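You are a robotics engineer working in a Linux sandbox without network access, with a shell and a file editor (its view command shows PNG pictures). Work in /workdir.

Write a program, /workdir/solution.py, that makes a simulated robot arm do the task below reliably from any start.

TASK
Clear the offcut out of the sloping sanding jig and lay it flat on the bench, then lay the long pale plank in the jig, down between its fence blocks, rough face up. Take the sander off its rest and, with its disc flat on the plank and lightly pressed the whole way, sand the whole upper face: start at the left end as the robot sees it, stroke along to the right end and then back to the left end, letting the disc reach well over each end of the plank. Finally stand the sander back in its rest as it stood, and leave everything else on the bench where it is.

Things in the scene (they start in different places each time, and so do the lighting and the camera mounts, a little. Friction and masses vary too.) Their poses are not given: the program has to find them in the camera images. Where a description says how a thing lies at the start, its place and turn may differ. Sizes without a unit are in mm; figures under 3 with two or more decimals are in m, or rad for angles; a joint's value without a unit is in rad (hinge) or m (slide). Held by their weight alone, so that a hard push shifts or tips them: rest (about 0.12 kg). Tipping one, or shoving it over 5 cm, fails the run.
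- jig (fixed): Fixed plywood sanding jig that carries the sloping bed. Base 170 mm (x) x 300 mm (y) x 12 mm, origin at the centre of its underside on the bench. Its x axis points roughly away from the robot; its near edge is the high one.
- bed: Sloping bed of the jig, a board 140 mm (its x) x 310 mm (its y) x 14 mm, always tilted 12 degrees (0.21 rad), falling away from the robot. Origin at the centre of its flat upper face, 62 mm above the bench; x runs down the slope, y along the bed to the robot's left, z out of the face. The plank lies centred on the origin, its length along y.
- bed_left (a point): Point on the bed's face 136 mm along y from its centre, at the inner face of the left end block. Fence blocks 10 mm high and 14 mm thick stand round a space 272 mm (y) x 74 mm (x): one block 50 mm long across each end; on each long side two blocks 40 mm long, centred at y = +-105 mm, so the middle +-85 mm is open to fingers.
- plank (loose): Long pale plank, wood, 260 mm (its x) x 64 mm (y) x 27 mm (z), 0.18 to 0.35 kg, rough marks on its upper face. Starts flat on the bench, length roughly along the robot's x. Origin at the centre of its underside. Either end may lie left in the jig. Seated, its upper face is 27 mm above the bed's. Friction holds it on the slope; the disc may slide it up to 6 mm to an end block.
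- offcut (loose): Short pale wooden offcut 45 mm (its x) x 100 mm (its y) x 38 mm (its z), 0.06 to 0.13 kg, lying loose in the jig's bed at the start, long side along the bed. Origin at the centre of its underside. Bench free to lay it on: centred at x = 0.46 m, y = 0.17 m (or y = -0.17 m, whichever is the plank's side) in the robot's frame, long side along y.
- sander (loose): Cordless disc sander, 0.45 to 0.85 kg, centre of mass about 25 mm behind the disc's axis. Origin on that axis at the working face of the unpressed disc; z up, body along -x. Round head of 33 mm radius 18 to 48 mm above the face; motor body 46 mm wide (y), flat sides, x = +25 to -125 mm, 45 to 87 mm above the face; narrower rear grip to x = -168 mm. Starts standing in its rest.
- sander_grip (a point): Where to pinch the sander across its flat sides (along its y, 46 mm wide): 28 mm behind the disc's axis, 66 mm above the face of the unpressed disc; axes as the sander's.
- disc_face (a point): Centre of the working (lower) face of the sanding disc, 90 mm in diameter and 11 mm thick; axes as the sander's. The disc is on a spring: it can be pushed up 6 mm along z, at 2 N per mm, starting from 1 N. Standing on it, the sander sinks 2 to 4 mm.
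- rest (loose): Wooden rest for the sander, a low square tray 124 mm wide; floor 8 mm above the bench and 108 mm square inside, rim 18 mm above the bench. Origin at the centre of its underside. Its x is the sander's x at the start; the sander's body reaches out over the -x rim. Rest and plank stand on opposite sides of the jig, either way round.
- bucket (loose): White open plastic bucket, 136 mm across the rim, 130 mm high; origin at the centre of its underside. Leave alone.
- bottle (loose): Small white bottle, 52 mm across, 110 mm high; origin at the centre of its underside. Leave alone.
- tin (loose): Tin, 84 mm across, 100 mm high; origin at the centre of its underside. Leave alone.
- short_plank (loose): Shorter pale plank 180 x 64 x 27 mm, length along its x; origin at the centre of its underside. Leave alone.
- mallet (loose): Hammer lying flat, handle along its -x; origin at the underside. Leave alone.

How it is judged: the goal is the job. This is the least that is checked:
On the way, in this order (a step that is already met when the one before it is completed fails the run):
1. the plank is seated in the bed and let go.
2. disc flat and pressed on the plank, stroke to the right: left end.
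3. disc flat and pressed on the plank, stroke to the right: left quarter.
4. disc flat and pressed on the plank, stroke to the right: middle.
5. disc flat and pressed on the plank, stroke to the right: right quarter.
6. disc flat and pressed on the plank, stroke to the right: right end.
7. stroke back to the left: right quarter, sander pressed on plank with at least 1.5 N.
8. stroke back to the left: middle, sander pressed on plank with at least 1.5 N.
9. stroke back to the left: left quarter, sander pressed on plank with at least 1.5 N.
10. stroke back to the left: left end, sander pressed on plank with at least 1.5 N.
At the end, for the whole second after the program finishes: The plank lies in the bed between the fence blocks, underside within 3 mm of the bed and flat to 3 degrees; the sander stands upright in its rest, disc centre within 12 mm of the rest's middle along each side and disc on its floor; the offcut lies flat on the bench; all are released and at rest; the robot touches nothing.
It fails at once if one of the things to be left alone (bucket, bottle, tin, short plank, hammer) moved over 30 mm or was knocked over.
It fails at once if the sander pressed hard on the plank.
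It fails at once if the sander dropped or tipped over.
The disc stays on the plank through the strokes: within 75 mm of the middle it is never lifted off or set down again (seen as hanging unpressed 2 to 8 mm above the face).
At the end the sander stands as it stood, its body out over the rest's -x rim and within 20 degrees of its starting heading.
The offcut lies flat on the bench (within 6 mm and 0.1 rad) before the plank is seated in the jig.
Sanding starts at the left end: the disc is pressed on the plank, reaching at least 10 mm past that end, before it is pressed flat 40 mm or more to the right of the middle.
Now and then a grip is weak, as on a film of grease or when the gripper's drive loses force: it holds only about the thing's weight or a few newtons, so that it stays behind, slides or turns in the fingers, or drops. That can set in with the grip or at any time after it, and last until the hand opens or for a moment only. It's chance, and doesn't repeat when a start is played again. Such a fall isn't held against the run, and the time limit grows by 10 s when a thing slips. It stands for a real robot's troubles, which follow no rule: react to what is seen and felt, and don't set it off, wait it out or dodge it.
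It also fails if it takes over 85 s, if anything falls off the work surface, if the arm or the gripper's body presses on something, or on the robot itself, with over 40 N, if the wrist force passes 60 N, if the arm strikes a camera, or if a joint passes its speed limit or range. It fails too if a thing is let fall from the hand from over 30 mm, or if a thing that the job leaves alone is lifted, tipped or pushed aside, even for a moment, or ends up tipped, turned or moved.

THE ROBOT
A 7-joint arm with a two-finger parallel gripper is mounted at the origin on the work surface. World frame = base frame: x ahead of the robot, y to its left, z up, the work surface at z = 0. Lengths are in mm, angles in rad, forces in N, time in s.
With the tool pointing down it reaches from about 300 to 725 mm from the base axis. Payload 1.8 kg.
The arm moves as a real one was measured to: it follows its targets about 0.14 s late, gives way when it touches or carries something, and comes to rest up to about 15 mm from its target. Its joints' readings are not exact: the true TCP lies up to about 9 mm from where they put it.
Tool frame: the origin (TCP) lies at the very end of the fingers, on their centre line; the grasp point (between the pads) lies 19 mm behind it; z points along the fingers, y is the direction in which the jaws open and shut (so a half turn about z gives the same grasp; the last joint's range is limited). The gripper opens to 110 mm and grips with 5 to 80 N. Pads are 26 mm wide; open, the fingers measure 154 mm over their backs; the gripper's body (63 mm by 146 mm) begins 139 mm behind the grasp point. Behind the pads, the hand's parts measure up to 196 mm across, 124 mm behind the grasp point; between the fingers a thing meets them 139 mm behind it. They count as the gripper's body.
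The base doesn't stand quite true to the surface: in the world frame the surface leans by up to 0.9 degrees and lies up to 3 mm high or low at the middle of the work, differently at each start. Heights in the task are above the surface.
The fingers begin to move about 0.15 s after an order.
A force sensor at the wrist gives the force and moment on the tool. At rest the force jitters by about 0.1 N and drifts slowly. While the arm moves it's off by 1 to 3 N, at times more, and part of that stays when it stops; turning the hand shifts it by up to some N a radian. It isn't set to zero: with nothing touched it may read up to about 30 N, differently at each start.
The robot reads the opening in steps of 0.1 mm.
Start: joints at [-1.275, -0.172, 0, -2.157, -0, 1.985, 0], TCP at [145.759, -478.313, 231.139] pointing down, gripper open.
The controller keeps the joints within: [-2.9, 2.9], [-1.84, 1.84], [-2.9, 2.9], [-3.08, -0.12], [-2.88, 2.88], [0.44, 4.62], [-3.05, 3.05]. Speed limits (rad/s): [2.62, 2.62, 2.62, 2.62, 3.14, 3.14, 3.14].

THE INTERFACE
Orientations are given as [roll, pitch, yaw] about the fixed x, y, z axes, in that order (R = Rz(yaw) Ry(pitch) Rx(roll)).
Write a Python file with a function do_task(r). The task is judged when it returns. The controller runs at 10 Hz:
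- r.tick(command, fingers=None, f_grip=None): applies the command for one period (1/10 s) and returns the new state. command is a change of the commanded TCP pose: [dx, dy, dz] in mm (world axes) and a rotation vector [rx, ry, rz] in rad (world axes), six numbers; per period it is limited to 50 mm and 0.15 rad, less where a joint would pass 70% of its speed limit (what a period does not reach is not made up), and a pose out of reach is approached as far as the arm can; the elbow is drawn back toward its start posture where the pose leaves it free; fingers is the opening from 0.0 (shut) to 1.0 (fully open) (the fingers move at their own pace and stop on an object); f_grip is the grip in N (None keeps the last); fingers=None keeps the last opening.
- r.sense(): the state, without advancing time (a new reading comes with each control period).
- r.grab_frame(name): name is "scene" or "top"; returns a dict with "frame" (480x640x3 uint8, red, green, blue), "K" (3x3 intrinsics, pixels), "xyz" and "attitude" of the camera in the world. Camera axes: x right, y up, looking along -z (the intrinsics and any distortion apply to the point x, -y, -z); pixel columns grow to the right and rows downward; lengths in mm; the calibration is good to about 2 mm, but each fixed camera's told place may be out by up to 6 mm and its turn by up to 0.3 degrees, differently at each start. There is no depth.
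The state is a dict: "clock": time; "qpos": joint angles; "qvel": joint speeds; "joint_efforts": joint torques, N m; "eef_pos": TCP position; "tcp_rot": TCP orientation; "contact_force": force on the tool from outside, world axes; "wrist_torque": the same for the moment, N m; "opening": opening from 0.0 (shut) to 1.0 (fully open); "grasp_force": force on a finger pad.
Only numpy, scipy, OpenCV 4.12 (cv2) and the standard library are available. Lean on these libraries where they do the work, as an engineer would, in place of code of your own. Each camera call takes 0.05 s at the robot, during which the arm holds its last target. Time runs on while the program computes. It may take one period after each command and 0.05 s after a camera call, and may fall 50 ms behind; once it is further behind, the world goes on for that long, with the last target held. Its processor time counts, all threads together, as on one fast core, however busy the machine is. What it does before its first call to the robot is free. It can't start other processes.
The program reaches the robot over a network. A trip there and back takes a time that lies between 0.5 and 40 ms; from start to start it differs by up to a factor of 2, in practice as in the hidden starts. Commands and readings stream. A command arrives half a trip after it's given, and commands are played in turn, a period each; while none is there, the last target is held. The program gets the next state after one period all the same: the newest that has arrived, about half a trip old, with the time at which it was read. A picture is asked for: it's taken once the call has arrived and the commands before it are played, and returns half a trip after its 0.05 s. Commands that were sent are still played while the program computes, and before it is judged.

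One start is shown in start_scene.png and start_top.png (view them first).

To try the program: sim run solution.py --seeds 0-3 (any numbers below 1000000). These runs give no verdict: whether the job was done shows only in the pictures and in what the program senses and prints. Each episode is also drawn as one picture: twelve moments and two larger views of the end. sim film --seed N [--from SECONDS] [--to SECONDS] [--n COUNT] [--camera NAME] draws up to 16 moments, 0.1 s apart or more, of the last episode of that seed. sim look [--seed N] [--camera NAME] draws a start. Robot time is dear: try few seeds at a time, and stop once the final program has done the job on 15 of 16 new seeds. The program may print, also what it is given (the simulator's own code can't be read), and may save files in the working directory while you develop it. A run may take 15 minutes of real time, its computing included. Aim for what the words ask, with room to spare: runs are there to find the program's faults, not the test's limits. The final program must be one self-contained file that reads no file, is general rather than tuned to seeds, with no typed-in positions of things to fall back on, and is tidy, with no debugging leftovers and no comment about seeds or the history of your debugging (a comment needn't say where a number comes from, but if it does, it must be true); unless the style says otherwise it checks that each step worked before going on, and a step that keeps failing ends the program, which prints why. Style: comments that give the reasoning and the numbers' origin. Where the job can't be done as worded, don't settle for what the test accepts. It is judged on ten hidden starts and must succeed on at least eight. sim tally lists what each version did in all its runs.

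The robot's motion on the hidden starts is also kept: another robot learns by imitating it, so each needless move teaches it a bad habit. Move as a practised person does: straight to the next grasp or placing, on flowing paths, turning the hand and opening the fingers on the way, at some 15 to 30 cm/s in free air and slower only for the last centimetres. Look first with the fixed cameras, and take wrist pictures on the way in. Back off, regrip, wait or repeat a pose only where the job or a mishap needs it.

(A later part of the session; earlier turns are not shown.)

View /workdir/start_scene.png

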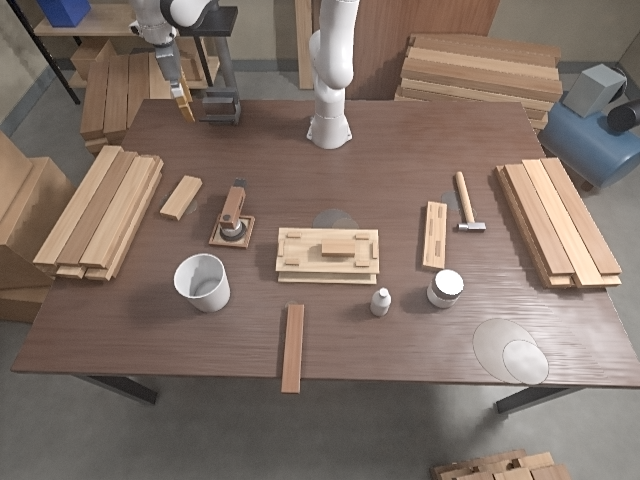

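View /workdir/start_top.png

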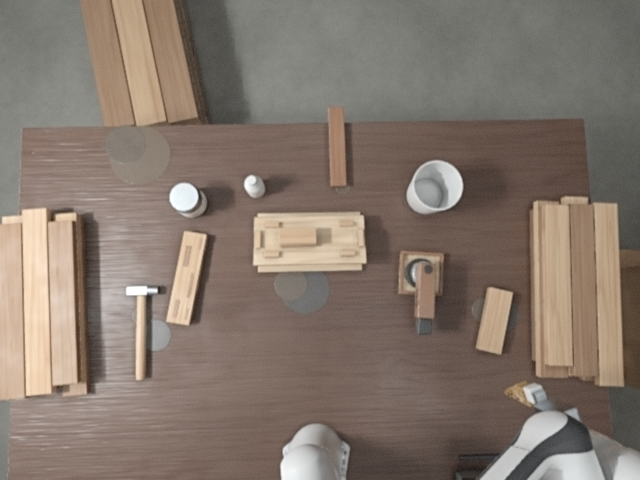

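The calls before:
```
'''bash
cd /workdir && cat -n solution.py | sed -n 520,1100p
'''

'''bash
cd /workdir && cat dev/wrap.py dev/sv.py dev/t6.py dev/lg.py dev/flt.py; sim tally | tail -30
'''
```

```text
   520	        Returns how far short of T that was, or None if nothing did."""
   521	        up = -T[:3, 2]
   522	        path = self.line(backed(T, -beyond), 28)
   523	        for c in path + path[-1:] * 5:
   524	            self.step(c)
   525	            # Braking can fake the force, but only a contact also holds the arm back.
   526	            if self.push() @ up > 3.5 and self.error[:3] @ up < -0.5:
   527	                self.yield_to(up)
   528	                return (self.tcp() - T)[:3, 3] @ up
   529	        return None
   530	
   531	    def close(self, width, grip):
   532	        self.opening, self.grip = 0.0, grip
   533	        for k in range(12):
   534	            before = self.gap()
   535	            self.step()
   536	            if k >= 2 and abs(self.gap() - before) < 1:
   537	                break
   538	        if abs(self.gap() - width) > 8:  # the soft pads give 2 to 4 mm
   539	            raise Mishap("the fingers did not close on it")
   540	        self.width = self.gap()
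   541	
   542	    def release(self, opening):
   543	        self.opening, self.width, self.load = opening, None, 0.0
   544	        for _ in range(10):
   545	            self.step()
   546	            if self.gap() > opening - 5:
   547	                return
   548	
   549	
   550	# ----------------------------------------------------------------------- job
   551	
   552	class Thing:
   553	    """Something to carry: its shape and pose, how it is held, and its usual weight."""
   554	
   555	    def __init__(self, name, shape, T, hold, width, grip, weight):
   556	        self.name, self.shape, self.T, self.grip, self.weight = name, shape, T, grip, weight
   557	        self.start = T
   558	        self.best_hold = self.hold = hold  # the TCP's pose in the thing's frame
   559	        self.width = width
   560	        self.opening = width + 24  # room for the errors, yet clear of the neighbours
   561	        self.unloaded = None  # the upward force read without it, if it is heavy enough to feel
   562	
   563	
   564	TIP = 3.0  # the fingertips stay this far above the underside of the wooden pieces
   565	CLEAR = 112.0  # height at which things pass over the jig (82 mm) and the sander (94 mm)
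   566	OVER_PLANK = 122.0  # the same for the sander over the seated plank (95 mm), its disc being tilted
   567	REACH_OVER = 118.0  # the disc's centre at a stroke's end: its rim is 33 mm past the plank
   568	PRESS = 6.5  # near the middle of the spring's range of 1 to 13 N
   569	TRIES = 4
   570	
   571	
   572	def room(offcut, T, hx, hy):
   573	    """The gap, seen from above, between the offcut and a rectangle of these half sizes at T."""
   574	    outside = abs(apply(inv(T) @ offcut, OFFCUT.points)[:, :2]) - [hx, hy]
   575	    return norm(np.maximum(outside, 0), axis=1).min()
   576	
   577	
   578	class Job:
   579	    def __init__(self, r):
   580	        self.r, self.arm = r, Arm(r)
   581	        self.corrections = {"top": SAME, "scene": SAME}
   582	        self.sanded, self.regrips = False, 0
   583	        self.survey()
   584	
   585	    # Looking
   586	
   587	    def view(self, name="scene"):
   588	        return View(self.r.grab_frame(name), self.corrections[name])
   589	
   590	    def survey(self):
   591	        """Find everything, and fit the bench's lean and the cameras' errors along with it."""
   592	        views = [self.view("top"), self.view("scene")]
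   593	        # The windows span what the arm can reach in front of it.
   594	        jig, _ = search(views, SAME, (380, 725, -200, 200), turns(0.4), JIG_LOOK)
   595	        offcut, _ = search(views, jig @ BED, (-20, 20, -88, 88), turns(0.32), slab(PINK, 38, 22.5, 50, 10))
   596	        on_bed = inv(jig @ BED) @ offcut
   597	        # Plank and sander are on opposite sides. The bucket may hide the plank's end from the scene camera.
   598	        sides = [(280, 700, jig[1, 3] + 170, 560), (280, 700, -560, jig[1, 3] - 170)]
   599	        planks = [search(views[:1], SAME, side, turns(0.8), PLANK_LOOK) for side in sides]
   600	        sanders = [search(views, SAME, side, turns(0.8), SANDER_LOOK + REST_LOOK) for side in sides]
   601	        (plank, _), (rest, _) = max(zip(planks, sanders[::-1]), key=lambda pair: pair[0][1] + pair[1][1])
   602	
   603	        def lean(x):
   604	            return pose(*jig[:2, 3], *x[:3]) @ pose(*-jig[:2, 3])
   605	
   606	        def arrange(x):
   607	            bench, slide = lean(x), [pose(a, b, rz=c) for a, b, c in x[15:].reshape(-1, 3)]
   608	            J = bench @ jig @ slide[0]
   609	            return ([J, J @ BED @ on_bed @ slide[1], bench @ plank @ slide[2], bench @ rest @ IN_REST @ slide[3]],
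   610	                    [pose(*x[3:9]), pose(*x[9:15])])
   611	
   612	        # The bench's and the cameras' spreads are about half the task's limits, the lean's a third.
   613	        sigma = np.r_[1.7, 0.005, 0.005, np.tile(np.repeat([3, 0.0025], 3), 2), np.tile([10, 10, 0.1], 4)]
   614	        x, shares = fit(views, [JIG, OFFCUT, PLANK, SANDER], arrange, sigma)
   615	        for name, share in zip(("jig", "offcut", "plank", "sander"), shares):
   616	            if share < 0.35:
   617	                raise Failed(f"cannot find the {name}")
   618	        (self.jig, offcut, plank, sander), corrections = arrange(x)
   619	        self.corrections = dict(zip(("top", "scene"), corrections))
   620	        self.bench, self.first_view = lean(x), views[0]
   621	        self.rest = sander @ inv(IN_REST)  # good to a few mm; measured properly once it is empty
   622	        self.offcut = Thing("offcut", OFFCUT, offcut, pose(z=TIP, rz=-np.pi / 2) @ DOWN, 45, 40, 1.0)
   623	        self.plank = Thing("plank", PLANK, plank, pose(z=TIP) @ DOWN, 64, 60, 2.6)
   624	        # 8 mm above the task's pinch point, so that the fingertips clear the round head.
   625	        self.sander = Thing("sander", SANDER, sander, pose(-28, 0, 55) @ DOWN, 46, 80, 6.4)
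   626	
   627	    def refit(self, views, shape, T, sigma, pivot=SAME, play=4.5):
   628	        """Refine one thing's pose, with spreads sigma along and about the pivot's axes."""
   629	        free = np.flatnonzero(sigma)
   630	
   631	        def arrange(x):
   632	            return [T @ pivot @ pose(*np.eye(6)[:, free] @ x) @ inv(pivot)], [SAME] * len(views)
   633	
   634	        others = self.arm.parts() + ([] if shape is JIG else [(JIG, self.jig)])
   635	        x, (share,) = fit(views, [shape], arrange, np.asarray(sigma)[free], others, play)
   636	        return arrange(x)[0][0], share
   637	
   638	    def look(self):
   639	        """Take a picture while the hand is still, and learn from it where the hand truly is."""
   640	        view, T = self.view(), self.arm.tcp()
   641	        shift, (share,) = fit([view], [HAND], lambda x: ([pose(*x) @ T], [SAME]), np.array([4, 4]), [(WRIST, T)])
   642	        if share > SEEN + 0.1:
   643	            # One camera cannot tell a sideways shift from one along its line of sight.
   644	            sight = apply(T, [0, 0, -190]) - view.T[:3, 3]
   645	            directions = np.c_[np.eye(2), -sight[:2] / sight[2]]
   646	            place = self.arm.state["eef_pos"]
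   647	            thought = self.arm.offset.at(place)
   648	            for direction, miss in zip(directions, shift):
   649	                # Sightings of about the same pose differ by some 1.5 mm.
   650	                self.arm.offset.note(place, direction, direction @ thought + miss, 1.5)
   651	        return view
   652	
   653	    def look_in_hand(self, thing, sideways=2.0):
   654	        """Measure how the thing sits in the fingers. The jaws centre it, so it can
   655	        mainly have slid between the pads or turned about them."""
   656	        view = self.look()
   657	        tcp, pads = self.arm.tcp(), thing.hold @ pose(z=-15)
   658	        down, turn = (8, 0.1) if self.arm.slipped() else (1.5, 0.03)
   659	        sigma = [6, sideways, down, 0.004, turn, 0.015]
   660	        T, share = self.refit([view], thing.shape, tcp @ inv(thing.hold), sigma, pads)
   661	        if share < SEEN + 0.1:
   662	            guesses = [tcp @ pose(x, 0, z - 15, ry=ry) @ inv(pads)
   663	                       for x, z in ((0, 0), (0, 15), (-20, 5), (20, 5)) for ry in (-0.24, -0.12, 0, 0.12, 0.24)]
   664	            T, share = max((self.refit([view], thing.shape, guess, sigma, pads) for guess in guesses),
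   665	                           key=lambda found: found[1])
   666	        if share < SEEN - 0.1:
   667	            raise Mishap("cannot see how it sits in the fingers")
   668	        thing.hold = inv(T) @ tcp
   669	        return view
   670	
   671	    def find(self, thing):
   672	        """Find a thing after a mishap: where it last stood, or else wherever it fell."""
   673	        arm = self.arm
   674	        T, share = self.refit([self.look()], thing.shape, thing.T, SLIDING)
   675	        if share > SEEN + 0.15:
   676	            thing.T = T
   677	            return
   678	        # Draw the arm in beside its base, on the other side, so that both cameras see the work.
   679	        lost = arm.tcp()
   680	        arm.move(raised(lost, 180), 220)
   681	        arm.move(pose(230, -np.copysign(250, lost[1, 3]), 220, rz=heading(lost) / 2) @ DOWN)
   682	        arm.settle(10)
   683	        views = [self.view("top"), self.view("scene")]
   684	        best, best_share = None, SEEN + 0.1
   685	        for plane, (hx, hy), patches in self.landing_places(thing, lost):
   686	            guess, _ = search(views, plane, (-hx, hx, -hy, hy),
   687	                              turns(np.pi if thing is self.sander else np.pi / 2), patches)
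   688	            flat, flat_share = self.refit(views, thing.shape, guess, SLIDING)
   689	            free, free_share = self.refit(views, thing.shape, self.refit(views, thing.shape, flat, ANYHOW)[0], ANYHOW)
   690	            # A free pose always fits a little better, so it must win clearly.
   691	            for T, share in ((flat, flat_share), (free, free_share - 0.08)):
   692	                if share > best_share and self.possible(thing, T):
   693	                    best, best_share = T, share
   694	            if best_share > SEEN + 0.3:
   695	                break
   696	        if best is None or tilt(best) > 0.6:
   697	            raise Failed(f"the {thing.name} is not seen upright anywhere")
   698	        if thing is self.plank and max(mottling(view, best) for view in views) < 0.05:
   699	            raise Failed("the plank has fallen rough face down")
   700	        thing.T = best
   701	
   702	    def landing_places(self, thing, lost):
   703	        """Where a dropped thing may lie, likeliest first: (plane, window's half sizes, patches)."""
   704	        bed, on_jig = self.jig @ BED, (70, 150)
   705	        if thing is self.sander:
   706	            floor, patches = self.bench @ SUNK, SANDER_LOOK
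   707	            raised_places = [(self.rest @ IN_REST, (60, 60), patches), (bed @ pose(z=27) @ SUNK, on_jig, patches)]
   708	        else:
   709	            hx, hy, top = thing.shape.points.max(0)
   710	            floor, patches, pink = self.bench, slab(WOOD, top, hx, hy), slab(PINK, top, hx, hy)
   711	            raised_places = [(bed, on_jig, pink), (bed @ pose(z=10), on_jig, pink)]
   712	            if thing is self.plank:  # it may also lean on either end of the jig, or on its high edge
   713	                raised_places += [(self.jig @ pose(y=side * 155, z=66, rx=-side * slope), (70, 120), patches + pink)
   714	                                  for side in (1, -1) for slope in (0.25, 0.4)]
   715	                raised_places += [(self.jig @ pose(x=-68, z=77, ry=-slope), (120, 150), patches + pink)
   716	                                  for slope in (0.3, 0.45)]
   717	        # The bench is searched tile by tile, so that a look-alike spoils only its own tile.
   718	        tiles = sorted((lost[:2, 3] + step for step in np.mgrid[-200:201:200, -200:201:200].reshape(2, -1).T),
   719	                       key=lambda tile: norm(tile - lost[:2, 3]))
   720	        on_bench = [(floor @ pose(*tile), (105, 105), patches) for tile in tiles if 250 < norm(tile) < 800]
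   721	        return on_bench[:1] + raised_places + on_bench[1:]
   722	
   723	    def possible(self, thing, T):
   724	        """Whether the thing may be at T: within reach, not sunk in the bench or the jig,
   725	        and not a look-alike, such as the short plank, that lay there from the start."""
   726	        points = apply(T, thing.shape.points)
   727	        x, y, z = apply(inv(self.jig @ BED), points).T
   728	        if (not 280 < norm(T[:2, 3]) < 730 or apply(inv(self.bench), points)[:, 2].min() < -10
   729	                or np.any((abs(x) < 55) & (abs(y) < 145) & (z < -8))):
   730	            return False
   731	        on_jig = np.all(abs(apply(inv(self.jig), T[:3, 3])[:2]) < [110, 180])
   732	        by_plank = np.all(abs(apply(inv(self.plank.start), T[:3, 3])[:2]) < [140, 50])
   733	        if thing is self.sander or on_jig or by_plank:
   734	            return True
   735	        before, at_plank = (top_face(self.first_view, WOOD, shape, at)
   736	                            for shape, at in ((thing.shape, T), (PLANK, self.plank.start)))
   737	        return np.mean(before > 0.65 * np.median(at_plank)) < 0.5
   738	
   739	    # Handling
   740	
   741	    def travel(self, T, above, height=CLEAR, opening=None):
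   742	        """Up, over and down to a pose this far above T, setting the fingers on the way."""
   743	        arm = self.arm
   744	        here = pose(*arm.offset.at(arm.trail[-1][:3])) @ from_coordinates(arm.trail[-1])
   745	        *aside, below = apply(inv(T), here[:3, 3])
   746	        elsewhere = norm(aside) > 15 or norm(difference(T, here)[3:]) > 0.3
   747	        if elsewhere and here[2, 3] < height - 5:
   748	            arm.move(raised(here, height), 220)
   749	        arm.opening = opening or arm.opening
   750	        if elsewhere:
   751	            arm.move(raised(backed(T, above + 30), height))
   752	        if elsewhere or -below > above:
   753	            arm.move(backed(T, above), 160)
   754	
   755	    def take(self, thing, touch=False):
   756	        """Grip the thing and lift it just clear. With touch, the fingertips first feel
   757	        for the surface that it lies on, as the readings may be 9 mm out in height.
   758	        Returns the picture taken as it was gripped."""
   759	        arm = self.arm
   760	        # The wooden pieces look the same after a half turn; the hand then stays well inside its range.
   761	        if thing is not self.sander:
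   762	            thing.T = min(thing.T, thing.T @ HALF_TURN,
   763	                          key=lambda T: abs(heading(T @ thing.best_hold) - heading(arm.tcp()) / 4))
   764	        grasp = thing.T @ thing.best_hold
   765	        self.travel(grasp, 14, max(CLEAR, grasp[2, 3] + 60), thing.opening)
   766	        if touch:
   767	            early = arm.feel(backed(grasp, -TIP))
   768	            if early is None or early > 16:
   769	                raise Mishap("the fingertips did not find the surface under it")
   770	            place, up = arm.state["eef_pos"], thing.T[:3, 2]
   771	            arm.offset.note(place, up, up @ arm.offset.at(place) - early, 0.6)
   772	            arm.move(grasp)
   773	            arm.step()
   774	        else:
   775	            arm.move(grasp, 50)
   776	            arm.settle(3)
   777	        if thing is self.sander:
   778	            thing.unloaded = arm.force()[2]
   779	        arm.close(thing.width, thing.grip)
   780	        view = self.look()
   781	        # Closing has centred the thing between the jaws and squared it to them.
   782	        slid = twist(inv(grasp) @ arm.tcp())
   783	        thing.hold = thing.best_hold @ pose(x=slid[0], z=slid[2], ry=slid[4])
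   784	        thing.T = arm.tcp() @ inv(thing.hold)
   785	        if not self.lift(thing):
   786	            arm.release(thing.opening)
   787	            raise Mishap("the grip is weak")
   788	        return view
   789	
   790	    def lift(self, thing):
   791	        """Lift straight off. If the grip proves weak, lower again at once and return False."""
   792	        arm = self.arm
   793	        start = arm.tcp()
   794	        arm.load = thing.weight
   795	        for c in arm.line(backed(start, 50), 100 if thing.unloaded is None else 80):
   796	            arm.step(c)
   797	            risen = (arm.tcp() - start)[2, 3]
   798	            # Once off its spring, even the lightest sander (4.4 N) must show half its weight.
   799	            left_behind = thing.unloaded is not None and risen > 10 and arm.force()[2] > thing.unloaded - 2.2
   800	            if arm.weak() or arm.slipped() or left_behind:
   801	                arm.halt(arm.wanted[1])
   802	                if risen > 2:
   803	                    arm.feel(start, beyond=1)
   804	                return False
   805	        return True
   806	
   807	    def put(self, thing, T):
   808	        """Lower the thing until it stands, and let go."""
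   809	        target = T @ thing.hold
   810	        self.travel(target, 12)
   811	        self.arm.feel(target)
   812	        self.arm.release(thing.opening)
   813	        thing.T = T
   814	
   815	    def persist(self, step, thing):
   816	        """Do a step; after a mishap, find the thing again and start the step afresh."""
   817	        for attempt in range(TRIES):
   818	            try:
   819	                if attempt:
   820	                    if self.arm.width:  # still in the hand: back to where it came from
   821	                        self.travel(thing.T @ thing.hold, 20, OVER_PLANK + thing.hold[2, 3])
   822	                        self.put(thing, thing.T)
   823	                    else:
   824	                        self.arm.halt(self.arm.wanted[1])
   825	                        self.arm.release(thing.opening)
   826	                    self.find(thing)
   827	                return step(first=not attempt)
   828	            except Mishap as mishap:
   829	                print(f"{self.arm.state['clock']:.1f} s, {thing.name}: {mishap}")
   830	        raise Failed(f"handling the {thing.name} went wrong {TRIES} times")
   831	
   832	    # The steps
   833	
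   834	    def clear_offcut(self, first):
   835	        offcut, plank = self.offcut, self.plank
   836	        # If it has dropped flat on the bench, and not where the fingers will grip the plank, it may stay.
   837	        lying = inv(self.bench) @ offcut.T
   838	        if abs(lying[2, 3]) < 5 and tilt(lying) < 0.08 and room(offcut.T, plank.T, 15, 60) > 0:
   839	            return
   840	        # The task's free place, moved in as far as needed to leave room for the
   841	        # fingers: the jig's corner can reach right up to it.
   842	        side = np.sign(plank.T[1, 3] - self.jig[1, 3])
   843	        shifts = sorted(np.mgrid[0:120:10, 0:120:10].reshape(2, -1).T, key=norm)
   844	        spots = (self.bench @ pose(460 - dx, side * (170 - dy)) for dx, dy in shifts)
   845	        spot = next((T for T in spots if min(room(T, self.jig, 85, 155), room(T, plank.T, 130, 32)) > 38), None)
   846	        if spot is None:
   847	            raise Failed("no room on the bench for the offcut")
   848	        self.take(offcut, touch=first)
   849	        if heading(offcut.T @ offcut.hold) > 0:
   850	            spot = spot @ HALF_TURN
   851	        self.put(offcut, spot)
   852	        offcut.T, share = self.refit([self.look()], OFFCUT, spot, SLIDING)
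   853	        if share < SEEN:
   854	            raise Mishap("it is not lying where it was put")
   855	
   856	    def seat_plank(self, first):
   857	        arm, plank = self.arm, self.plank
   858	        if self.seated(plank.T):  # it dropped into place
   859	            return
   860	        view = self.take(plank, touch=first)
   861	        if plank.T[2, 3] < 15:
   862	            # The bucket's rim may overhang its far end, so it draws back as it rises.
   863	            arm.move(pose(x=-25) @ raised(plank.T @ plank.hold, CLEAR + TIP), 220)
   864	            plank.T = pose(x=-25) @ plank.T
   865	            # It will be guided in by the scene camera alone, so take the empty jig as that sees it.
   866	            jig, share = self.refit([view], JIG, self.jig, SLIDING, play=0)
   867	            if share > SEEN:
   868	                self.jig = jig
   869	        # Turn the far end inward, away from the bucket or tin beyond it; or, if a
   870	        # mishap has left the plank well turned already, the short way.
   871	        bed = self.jig @ BED
   872	        turn = heading(plank.T) - heading(bed)
   873	        seat = bed @ pose(rz=np.pi / 2 * np.sign(turn if abs(turn) > 0.9 else bed[1, 3] - plank.T[1, 3]))
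   874	        gripped = plank.hold
   875	        for sideways in (2.0, 0.4):  # a second try trusts the jaws' centring more than the picture
   876	            plank.hold = gripped
   877	            self.travel(seat @ plank.hold, 24)
   878	            arm.move(backed(seat @ plank.hold, 20), 60)
   879	            arm.settle(4)
   880	            self.look_in_hand(plank, sideways)
   881	            arm.move(backed(seat @ plank.hold, 15), 50)
   882	            early = arm.feel(seat @ plank.hold)
   883	            if early is not None and early < 5:  # a fence block would stop it 10 mm early
   884	                break
   885	        else:
   886	            raise Mishap("it does not go down between the fence blocks")
   887	        arm.release(plank.opening)
   888	        plank.T, share = self.refit([self.look()], PLANK, seat, SLIDING / 2)
   889	        if share < SEEN or not self.seated(plank.T):
   890	            raise Mishap("it is not seated")
   891	
   892	    def seated(self, T):
   893	        """Whether a plank at T is down inside the fence (272 x 74 mm), give or take 3 mm of seeing."""
   894	        points = apply(inv(self.jig @ BED) @ T, PLANK.points)
   895	        return bool(np.all(abs(points[:, :2]) < [37 + 3, 136 + 3]) and points[:, 2].max() < 27 + 5)
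   896	
   897	    def use_sander(self, first):
   898	        if self.sanded and self.resting(self.sander.T):
   899	            return
   900	        self.take(self.sander)
   901	        if not self.sanded:
   902	            self.sand()
   903	        self.return_sander()
   904	
   905	    def sand(self):
   906	        arm, sander = self.arm, self.sander
   907	        # The sander's track follows the plank's own middle, on the bed's axes: y to the robot's left.
   908	        bed = self.jig @ BED
   909	        track = bed @ pose(*apply(inv(bed), self.plank.T[:3, 3])[:2], 27) @ SUNK
   910	        left, right, up = track @ pose(y=REACH_OVER), track @ pose(y=-REACH_OVER), track[:3, 2]
   911	        hanging, shifted = self.set_on_plank(left)
   912	        trim, support, felt = -0.5, 0.0, []
   913	
   914	        def press(c=None):
   915	            # The force reading is 1 to 3 N out while the arm moves, so it acts only slowly:
   916	            # on the depth, which follows the plank's true slope, and on how much of
   917	            # the sander the arm carries, which frees its sticky joints to go there.
   918	            nonlocal trim, support
   919	            felt.append((arm.force() - hanging) @ up)
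   920	            trim = np.clip(trim + 0.06 * (felt[-1] - PRESS), -8, 5)
   921	            support = np.clip(support + 0.15 * (felt[-1] - PRESS), -5, 5)
   922	            arm.load = sander.weight - PRESS + support
   923	            arm.step(c, up * trim)
   924	
   925	        for end in (left, right, left):  # bed the disc in at the left end, then the two strokes
   926	            while True:
   927	                path = arm.line(end @ sander.hold, 95)
   928	                path += path[-1:] * 3  # lets the smoothed path all but reach the end
   929	                while path and not (shifted or arm.weak() or arm.slipped()):
   930	                    press(path.pop(0))
   931	                if not path:
   932	                    break
   933	                for _ in range(4):  # come to rest, still pressing
   934	                    press()
   935	                self.regrip(track)
   936	                shifted, trim, support = False, 0.0, 0.0
   937	        arm.halt(arm.wanted[-1])
   938	        while arm.weak() or not self.lift(sander):
   939	            self.regrip(track)
   940	        # Any later mishap with it still in the hand takes it to its rest, not back to the slope.
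   941	        sander.T = self.rest @ IN_REST
   942	        if np.convolve(felt, np.ones(5) / 5, "valid").min() < 1.5:
   943	            raise Mishap("the disc did not stay pressed on the plank")
   944	        self.sanded = True
   945	
   946	    def set_on_plank(self, T):
   947	        """Carry the sander to T and lower it until the disc presses. Returns the force
   948	        read as it hung just above, and whether it has shifted in the fingers."""
   949	        arm, sander = self.arm, self.sander
   950	        height = OVER_PLANK + sander.hold[2, 3]
   951	        arm.move(raised(sander.T @ pose(x=-15) @ sander.hold, height), 220)  # a little back, away from the bucket
   952	        self.travel(T @ sander.hold, 19, height)
   953	        arm.settle(4)
   954	        gripped = sander.hold
   955	        view = self.look_in_hand(sander)
   956	        rest, share = self.refit([view], REST, self.rest, SLIDING, play=2.25)
   957	        if share > SEEN:
   958	            self.rest = rest
   959	        moved = twist(sander.hold @ inv(gripped))
   960	        shifted = arm.slipped() or norm(moved[3:]) > 0.06
   961	        if not shifted:  # then its attitude is known better from the level rest than from the picture
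   962	            sander.hold = pose(*(sander.hold - gripped)[:2, 3]) @ gripped
   963	        hanging = arm.force()
   964	        early = arm.feel(T @ sander.hold)
   965	        if early is None:
   966	            raise Mishap("the disc did not meet the plank")
   967	        sander.hold = pose(z=early) @ sander.hold  # the touch tells best how low it hangs
   968	        return hanging, shifted or early > 5
   969	
   970	    def regrip(self, track):
   971	        """Grip the sander afresh where it stands on the plank. Its own weight levels it
   972	        and keeps the disc pressed, but it creeps down the slope (10 mm were seen in half
   973	        a second), so the fingers open for two periods only and the hand stays put."""
   974	        arm, sander = self.arm, self.sander
   975	        self.regrips += 1
   976	        if self.regrips > TRIES:
   977	            raise Failed("the grip on the sander keeps failing")
   978	        print(f"{arm.state['clock']:.1f} s, sander: gripping it afresh")
   979	        arm.halt(arm.wanted[-1])
   980	        x, y, _ = apply(inv(track), (arm.tcp() @ inv(sander.hold))[:3, 3])
   981	        sander.T = track @ pose(x, y)
   982	        arm.opening, arm.width, arm.load = sander.opening, None, 0.0
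   983	        arm.step()
   984	        arm.step()
   985	        arm.close(sander.width, sander.grip)
   986	        seen, share = self.refit([self.look()], SANDER, sander.T, [10, 2, 0, 0, 0, 0])
   987	        if share > SEEN:
   988	            sander.T = seen
   989	        sander.hold = inv(sander.T) @ arm.tcp()
   990	
   991	    def return_sander(self):
   992	        arm, sander = self.arm, self.sander
   993	        home = self.rest @ IN_REST
   994	        height = OVER_PLANK + sander.hold[2, 3]
   995	        if norm((arm.tcp() - home @ sander.hold)[:2, 3]) > 60:
   996	            self.travel(home @ pose(x=-15) @ sander.hold, 70, height)  # from behind, away from the bucket
   997	        arm.move(backed(home @ sander.hold, 26), 140)
   998	        arm.settle(4)
   999	        self.look_in_hand(sander)
  1000	        arm.move(backed(home @ sander.hold, 16), 60)
  1001	        early = arm.feel(home @ sander.hold)
  1002	        arm.release(sander.opening)
  1003	        sander.T, share = self.refit([self.look()], SANDER, home, SLIDING)
  1004	        # Stopping well short means that it slid down in the fingers or, if off centre, met the 10 mm rim.
  1005	        on_rim = early is not None and early > 7 and abs(apply(inv(home), sander.T[:3, 3])).max() > 6
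  1006	        if on_rim or share < SEEN or not self.resting(sander.T):
  1007	            raise Mishap("it is not down in its rest")
  1008	
  1009	    def resting(self, T):
  1010	        x = abs(twist(inv(self.rest @ IN_REST) @ T))
  1011	        return bool(np.all(x < [11, 11, 5, 0.06, 0.06, 0.25]))
  1012	
  1013	    def finish(self):
  1014	        """Lift the hand clear and see that the work has stayed as it was left."""
  1015	        self.arm.move(raised(self.arm.tcp(), 140), 200)
  1016	        self.arm.settle(10)
  1017	        view = self.view()
  1018	        for thing, in_place in ((self.plank, self.seated), (self.sander, self.resting)):
  1019	            T, share = self.refit([view], thing.shape, thing.T, SLIDING)
  1020	            if share < SEEN - 0.1 or not in_place(T):
  1021	                raise Failed(f"the {thing.name} is not seen in its place at the end")
  1022	
  1023	
  1024	def do_task(r):
  1025	    try:
  1026	        job = Job(r)
  1027	        job.persist(job.clear_offcut, job.offcut)
  1028	        job.persist(job.seat_plank, job.plank)
  1029	        job.persist(job.use_sander, job.sander)
  1030	        job.finish()
  1031	        print("done")
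  1032	    except (Failed, Mishap) as reason:
  1033	        print("stopped:", reason)
```

```text


_do_task = do_task
_names = {id(JIG): 'jig', id(PLANK): 'plank', id(OFFCUT): 'offcut', id(SANDER): 'sander', id(REST): 'rest', id(HAND): 'hand'}
_cur = {}
def _t(): return '%.1f' % _cur['r'].sense()['clock']
_fit = fit
def fit(views, shapes, arrange, sigma, others=(), play=4.5):
    x, q = _fit(views, shapes, arrange, sigma, others, play)
    s = np.asarray(sigma); y = x * np.where(s < .5, 57.3, 1)
    _cur['out'].append('%s %s %s q%s' % (_t(), _names[id(shapes[0])], np.round(y if len(x) < 9 else y[:3], 1), q)); return x, q
_feel = Arm.feel
def _f(s, T, *a, **k):
    d = _feel(s, T, *a, **k); _cur['out'].append('%s FEEL %s lat %s off %s' % (_t(), d if d is None else round(d, 1), np.round(twist(inv(T) @ s.tcp())[:2], 1), np.round(s.offset.at(s.state['eef_pos']), 1))); return d
Arm.feel = _f
class _Rec:
    def __init__(s, r): s.r, s.log, s.frames, s.wk = r, [], [], False
    def sense(s): return s.r.sense()
    def tick(s, c, f=None, g=None):
        import sys
        fr = sys._getframe(1); a = fr.f_locals['self']; st = []
        while fr and len(st) < 6: st.append(fr.f_code.co_name); fr = fr.f_back
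        f, g = _inject(s, a, st, f, g)
        o = s.r.tick(c, f, g); s.log.append((np.array(c), f, g, o, a.wanted[-1].copy(), a.trims[-1].copy(), a.error.copy(), st))
        if getattr(s, 'fake', 0) and f == 0: o = dict(o, grasp_force=20.)
        else: s.fake = 0
        wk = bool(a.width) and (abs(o['grasp_force'] - a.grip) > 4 or abs(o['opening'] * 110 - a.width) > .4)
        if wk != s.wk: _cur['out'].append('%s !!! grip %.0f gap %.1f in %s' % (_t(), o['grasp_force'], o['opening'] * 110, st[1:4]))
        s.wk = wk; return o
    def grab_frame(s, n):
        o = s.r.grab_frame(n); s.frames.append((n, o, s.r.sense())); return o
_PLAN = {}
def _inject(s, a, st, f, g):
    p = _PLAN.get('%d' % (abs(s.frames[0][1]['xyz'][0]) * 1000))
    if not p: return f, g
    kind, grip, n = p
    if a.width and a.grip == grip and (kind != 'back' or 'return_sander' in st) and (kind != 'lift' or ('lift' in st and 'sand' in st)): s.n = getattr(s, 'n', 0) + 1
    if getattr(s, 'n', 0) == n and not hasattr(s, 'left'):
        _cur['out'].append('%s INJECT %s at %s' % (_t(), kind, a.state['eef_pos'].round()))
        s.left = 3 * (kind != 'weak'); s.fake = kind == 'weak'; s.w = a.width + 5
    if getattr(s, 'left', 0): s.left -= 1; return s.w / 110, g
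    return f, g
def do_task(r):
    import pickle
    np.set_printoptions(precision=2, suppress=True, linewidth=200)
    w = _Rec(r); _cur.update(r=r, out=[])
    try: _do_task(w)
    finally:
        key = '%d' % (abs(w.frames[0][1]['xyz'][0]) * 1000)
        P = [i for i, l in enumerate(w.log) if 'press' in l[7]]
        if len(P) > 50:
            k = max(i for i, l in enumerate(w.log[:P[0]]) if 'settle' in l[7]); z = (w.log[k][3]['contact_force'] + w.log[k - 1][3]['contact_force']) / 2
            R = Rotation.from_euler('xyz', w.log[P[5]][3]['tcp_rot']).as_matrix() * [1, -1, -1]
            F = np.array([(w.log[i][3]['contact_force'] - z) @ R for i in P]); n = len(F) // 2; a, b = F[8:n - 2].mean(0), F[n + 6:-4].mean(0)
            print('press min %.1f max %.1f mean %.1f mu %.2f' % (F[:, 2].min(), F[:, 2].max(), F[:, 2].mean(), (a[1] - b[1]) / (a[2] + b[2])), 'err', abs(np.array([w.log[i][6] for i in P])).max(0) * np.repeat([1, 57], 3))
        print(' | '.join(_cur['out']))
        print('log', key); pickle.dump((w.log, w.frames), open('/workdir/data/run%s.pk' % key, 'wb'))
import sys,glob,pickle; sys.path.insert(0,'/workdir');sys.path.insert(0,'dev')
from t1 import overlay
import solution
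from solution import *
np.set_printoptions(precision=2,suppress=True,linewidth=200)
of=solution.fit
def ff(*a,**k):
    x,q=of(*a,**k);print(q,end=' ');return x,q
solution.fit=ff;ims=[]
for f in sorted(glob.glob('/workdir/data/g*')):
    d=pickle.load(open(f,'rb'))
    class R:
        def sense(s): return d['s']
        def grab_frame(s,n): return d[n][0]
    j=Job(R());side=np.sign(j.plank.T[1,3]-j.jig[1,3])
    sh=sorted(np.mgrid[0:120:10,0:120:10].reshape(2,-1).T,key=norm);spot=next(T for T in (j.bench@pose(460-dx,side*(170-dy)) for dx,dy in sh) if min(room(T,j.jig,85,155),room(T,j.plank.T,130,32))>38)
    print(twist(inv(j.jig@BED)@j.offcut.T)[[0,1,5]],*[np.r_[T[:2,3].round(),heading(T)] for T in (j.jig,j.sander.T,j.plank.T)],spot[:2,3].round())
    ims.append(overlay(j.view('top'),d['top'][0]['frame'],[(OFFCUT,j.offcut.T),(PLANK,j.plank.T),(SANDER,j.sander.T),(OFFCUT,spot)],np.array([520,0,0]),sz=(400,230),z=1))
cv2.imwrite('pics/z.png',np.vstack([np.hstack(ims[i:i+5]) for i in range(0,30,5)]))
import pickle,cv2,numpy as np,glob
ims=[]
for k in '489672 427428 477718 462264 488915 438926 446648 484496'.split():
    log,fr=pickle.load(open('data/run%s.pk'%k,'rb'));a,b=[cv2.GaussianBlur(fr[i][1]['frame'],(0,0),.7).astype(int) for i in (1,-1)]
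    ims.append(np.clip(128+(b-a)*2,0,255).astype(np.uint8)[130:360,110:540,::-1])
cv2.imwrite('pics/c.png',cv2.resize(np.vstack([np.hstack(ims[i:i+2]) for i in range(0,8,2)]),None,fx=1.7,fy=1.7))
import sys,pickle,numpy as np
np.set_printoptions(precision=1,suppress=True,linewidth=200,formatter={'float':'{:5.1f}'.format})
log,fr=pickle.load(open('data/run%s.pk'%sys.argv[1],'rb'))
for i,(c,f,g,s,w,t,e,st) in enumerate(log[:-1]):
    if float(sys.argv[2])<=s['clock']<=float(sys.argv[3]): print('%5.2f'%s['clock'],s['eef_pos'],log[i+1][6][:3],s['contact_force'],'%.1f %.0f'%(s['opening']*110,s['grasp_force']),*st[1:3])
import sys,re
for l in sys.stdin:
    ps=l.rstrip().split(' | ')
    if len(ps)>3: ps=[re.sub(r' off \[.*\]','',p) for p in ps if not re.search(r'\d hand ',p) and 'jig' not in p[4:9]]
    if 'drawn' not in l: print(' | '.join(ps if len(ps)<32 else [p for p in ps if not re.search(r'q\[0\.[0-5]',p)]))
version 1, dev/grab.py: 44 runs, on seeds 0-13,100-129; peak wrist force 0 N, highest fall 0 mm, largest shift of a thing to be left alone 0 mm
version 2, dev/probe.py: 2 runs, on seeds 0-1; peak wrist force 1 N, highest fall 0 mm, largest shift of a thing to be left alone 0 mm
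version 3, dev/try.py: 1 runs, on seeds 0; peak wrist force 8 N, highest fall 1 mm, largest shift of a thing to be left alone 0 mm
version 4, dev/try.py: 2 runs, on seeds 0-1; peak wrist force 8 N, highest fall 0 mm, largest shift of a thing to be left alone 0 mm
version 5, dev/try.py: 6 runs, on seeds 2-7; peak wrist force 10 N, highest fall 0 mm, largest shift of a thing to be left alone 0 mm
version 6, dev/try.py: 4 runs, on seeds 2,4-5,7; peak wrist force 8 N, highest fall 69 mm, largest shift of a thing to be left alone 0 mm
version 7, dev/try.py: 4 runs, on seeds 2,4-5,7; peak wrist force 35 N, highest fall 47 mm, largest shift of a thing to be left alone 0 mm
version 8, dev/try.py: 4 runs, on seeds 2-3,5-6; peak wrist force 21 N, highest fall 42 mm, largest shift of a thing to be left alone 487 mm
version 9, dev/try.py: 8 runs, on seeds 6-13; peak wrist force 15 N, highest fall 62 mm, largest shift of a thing to be left alone 7 mm
The program as it stands hasn't run.
```

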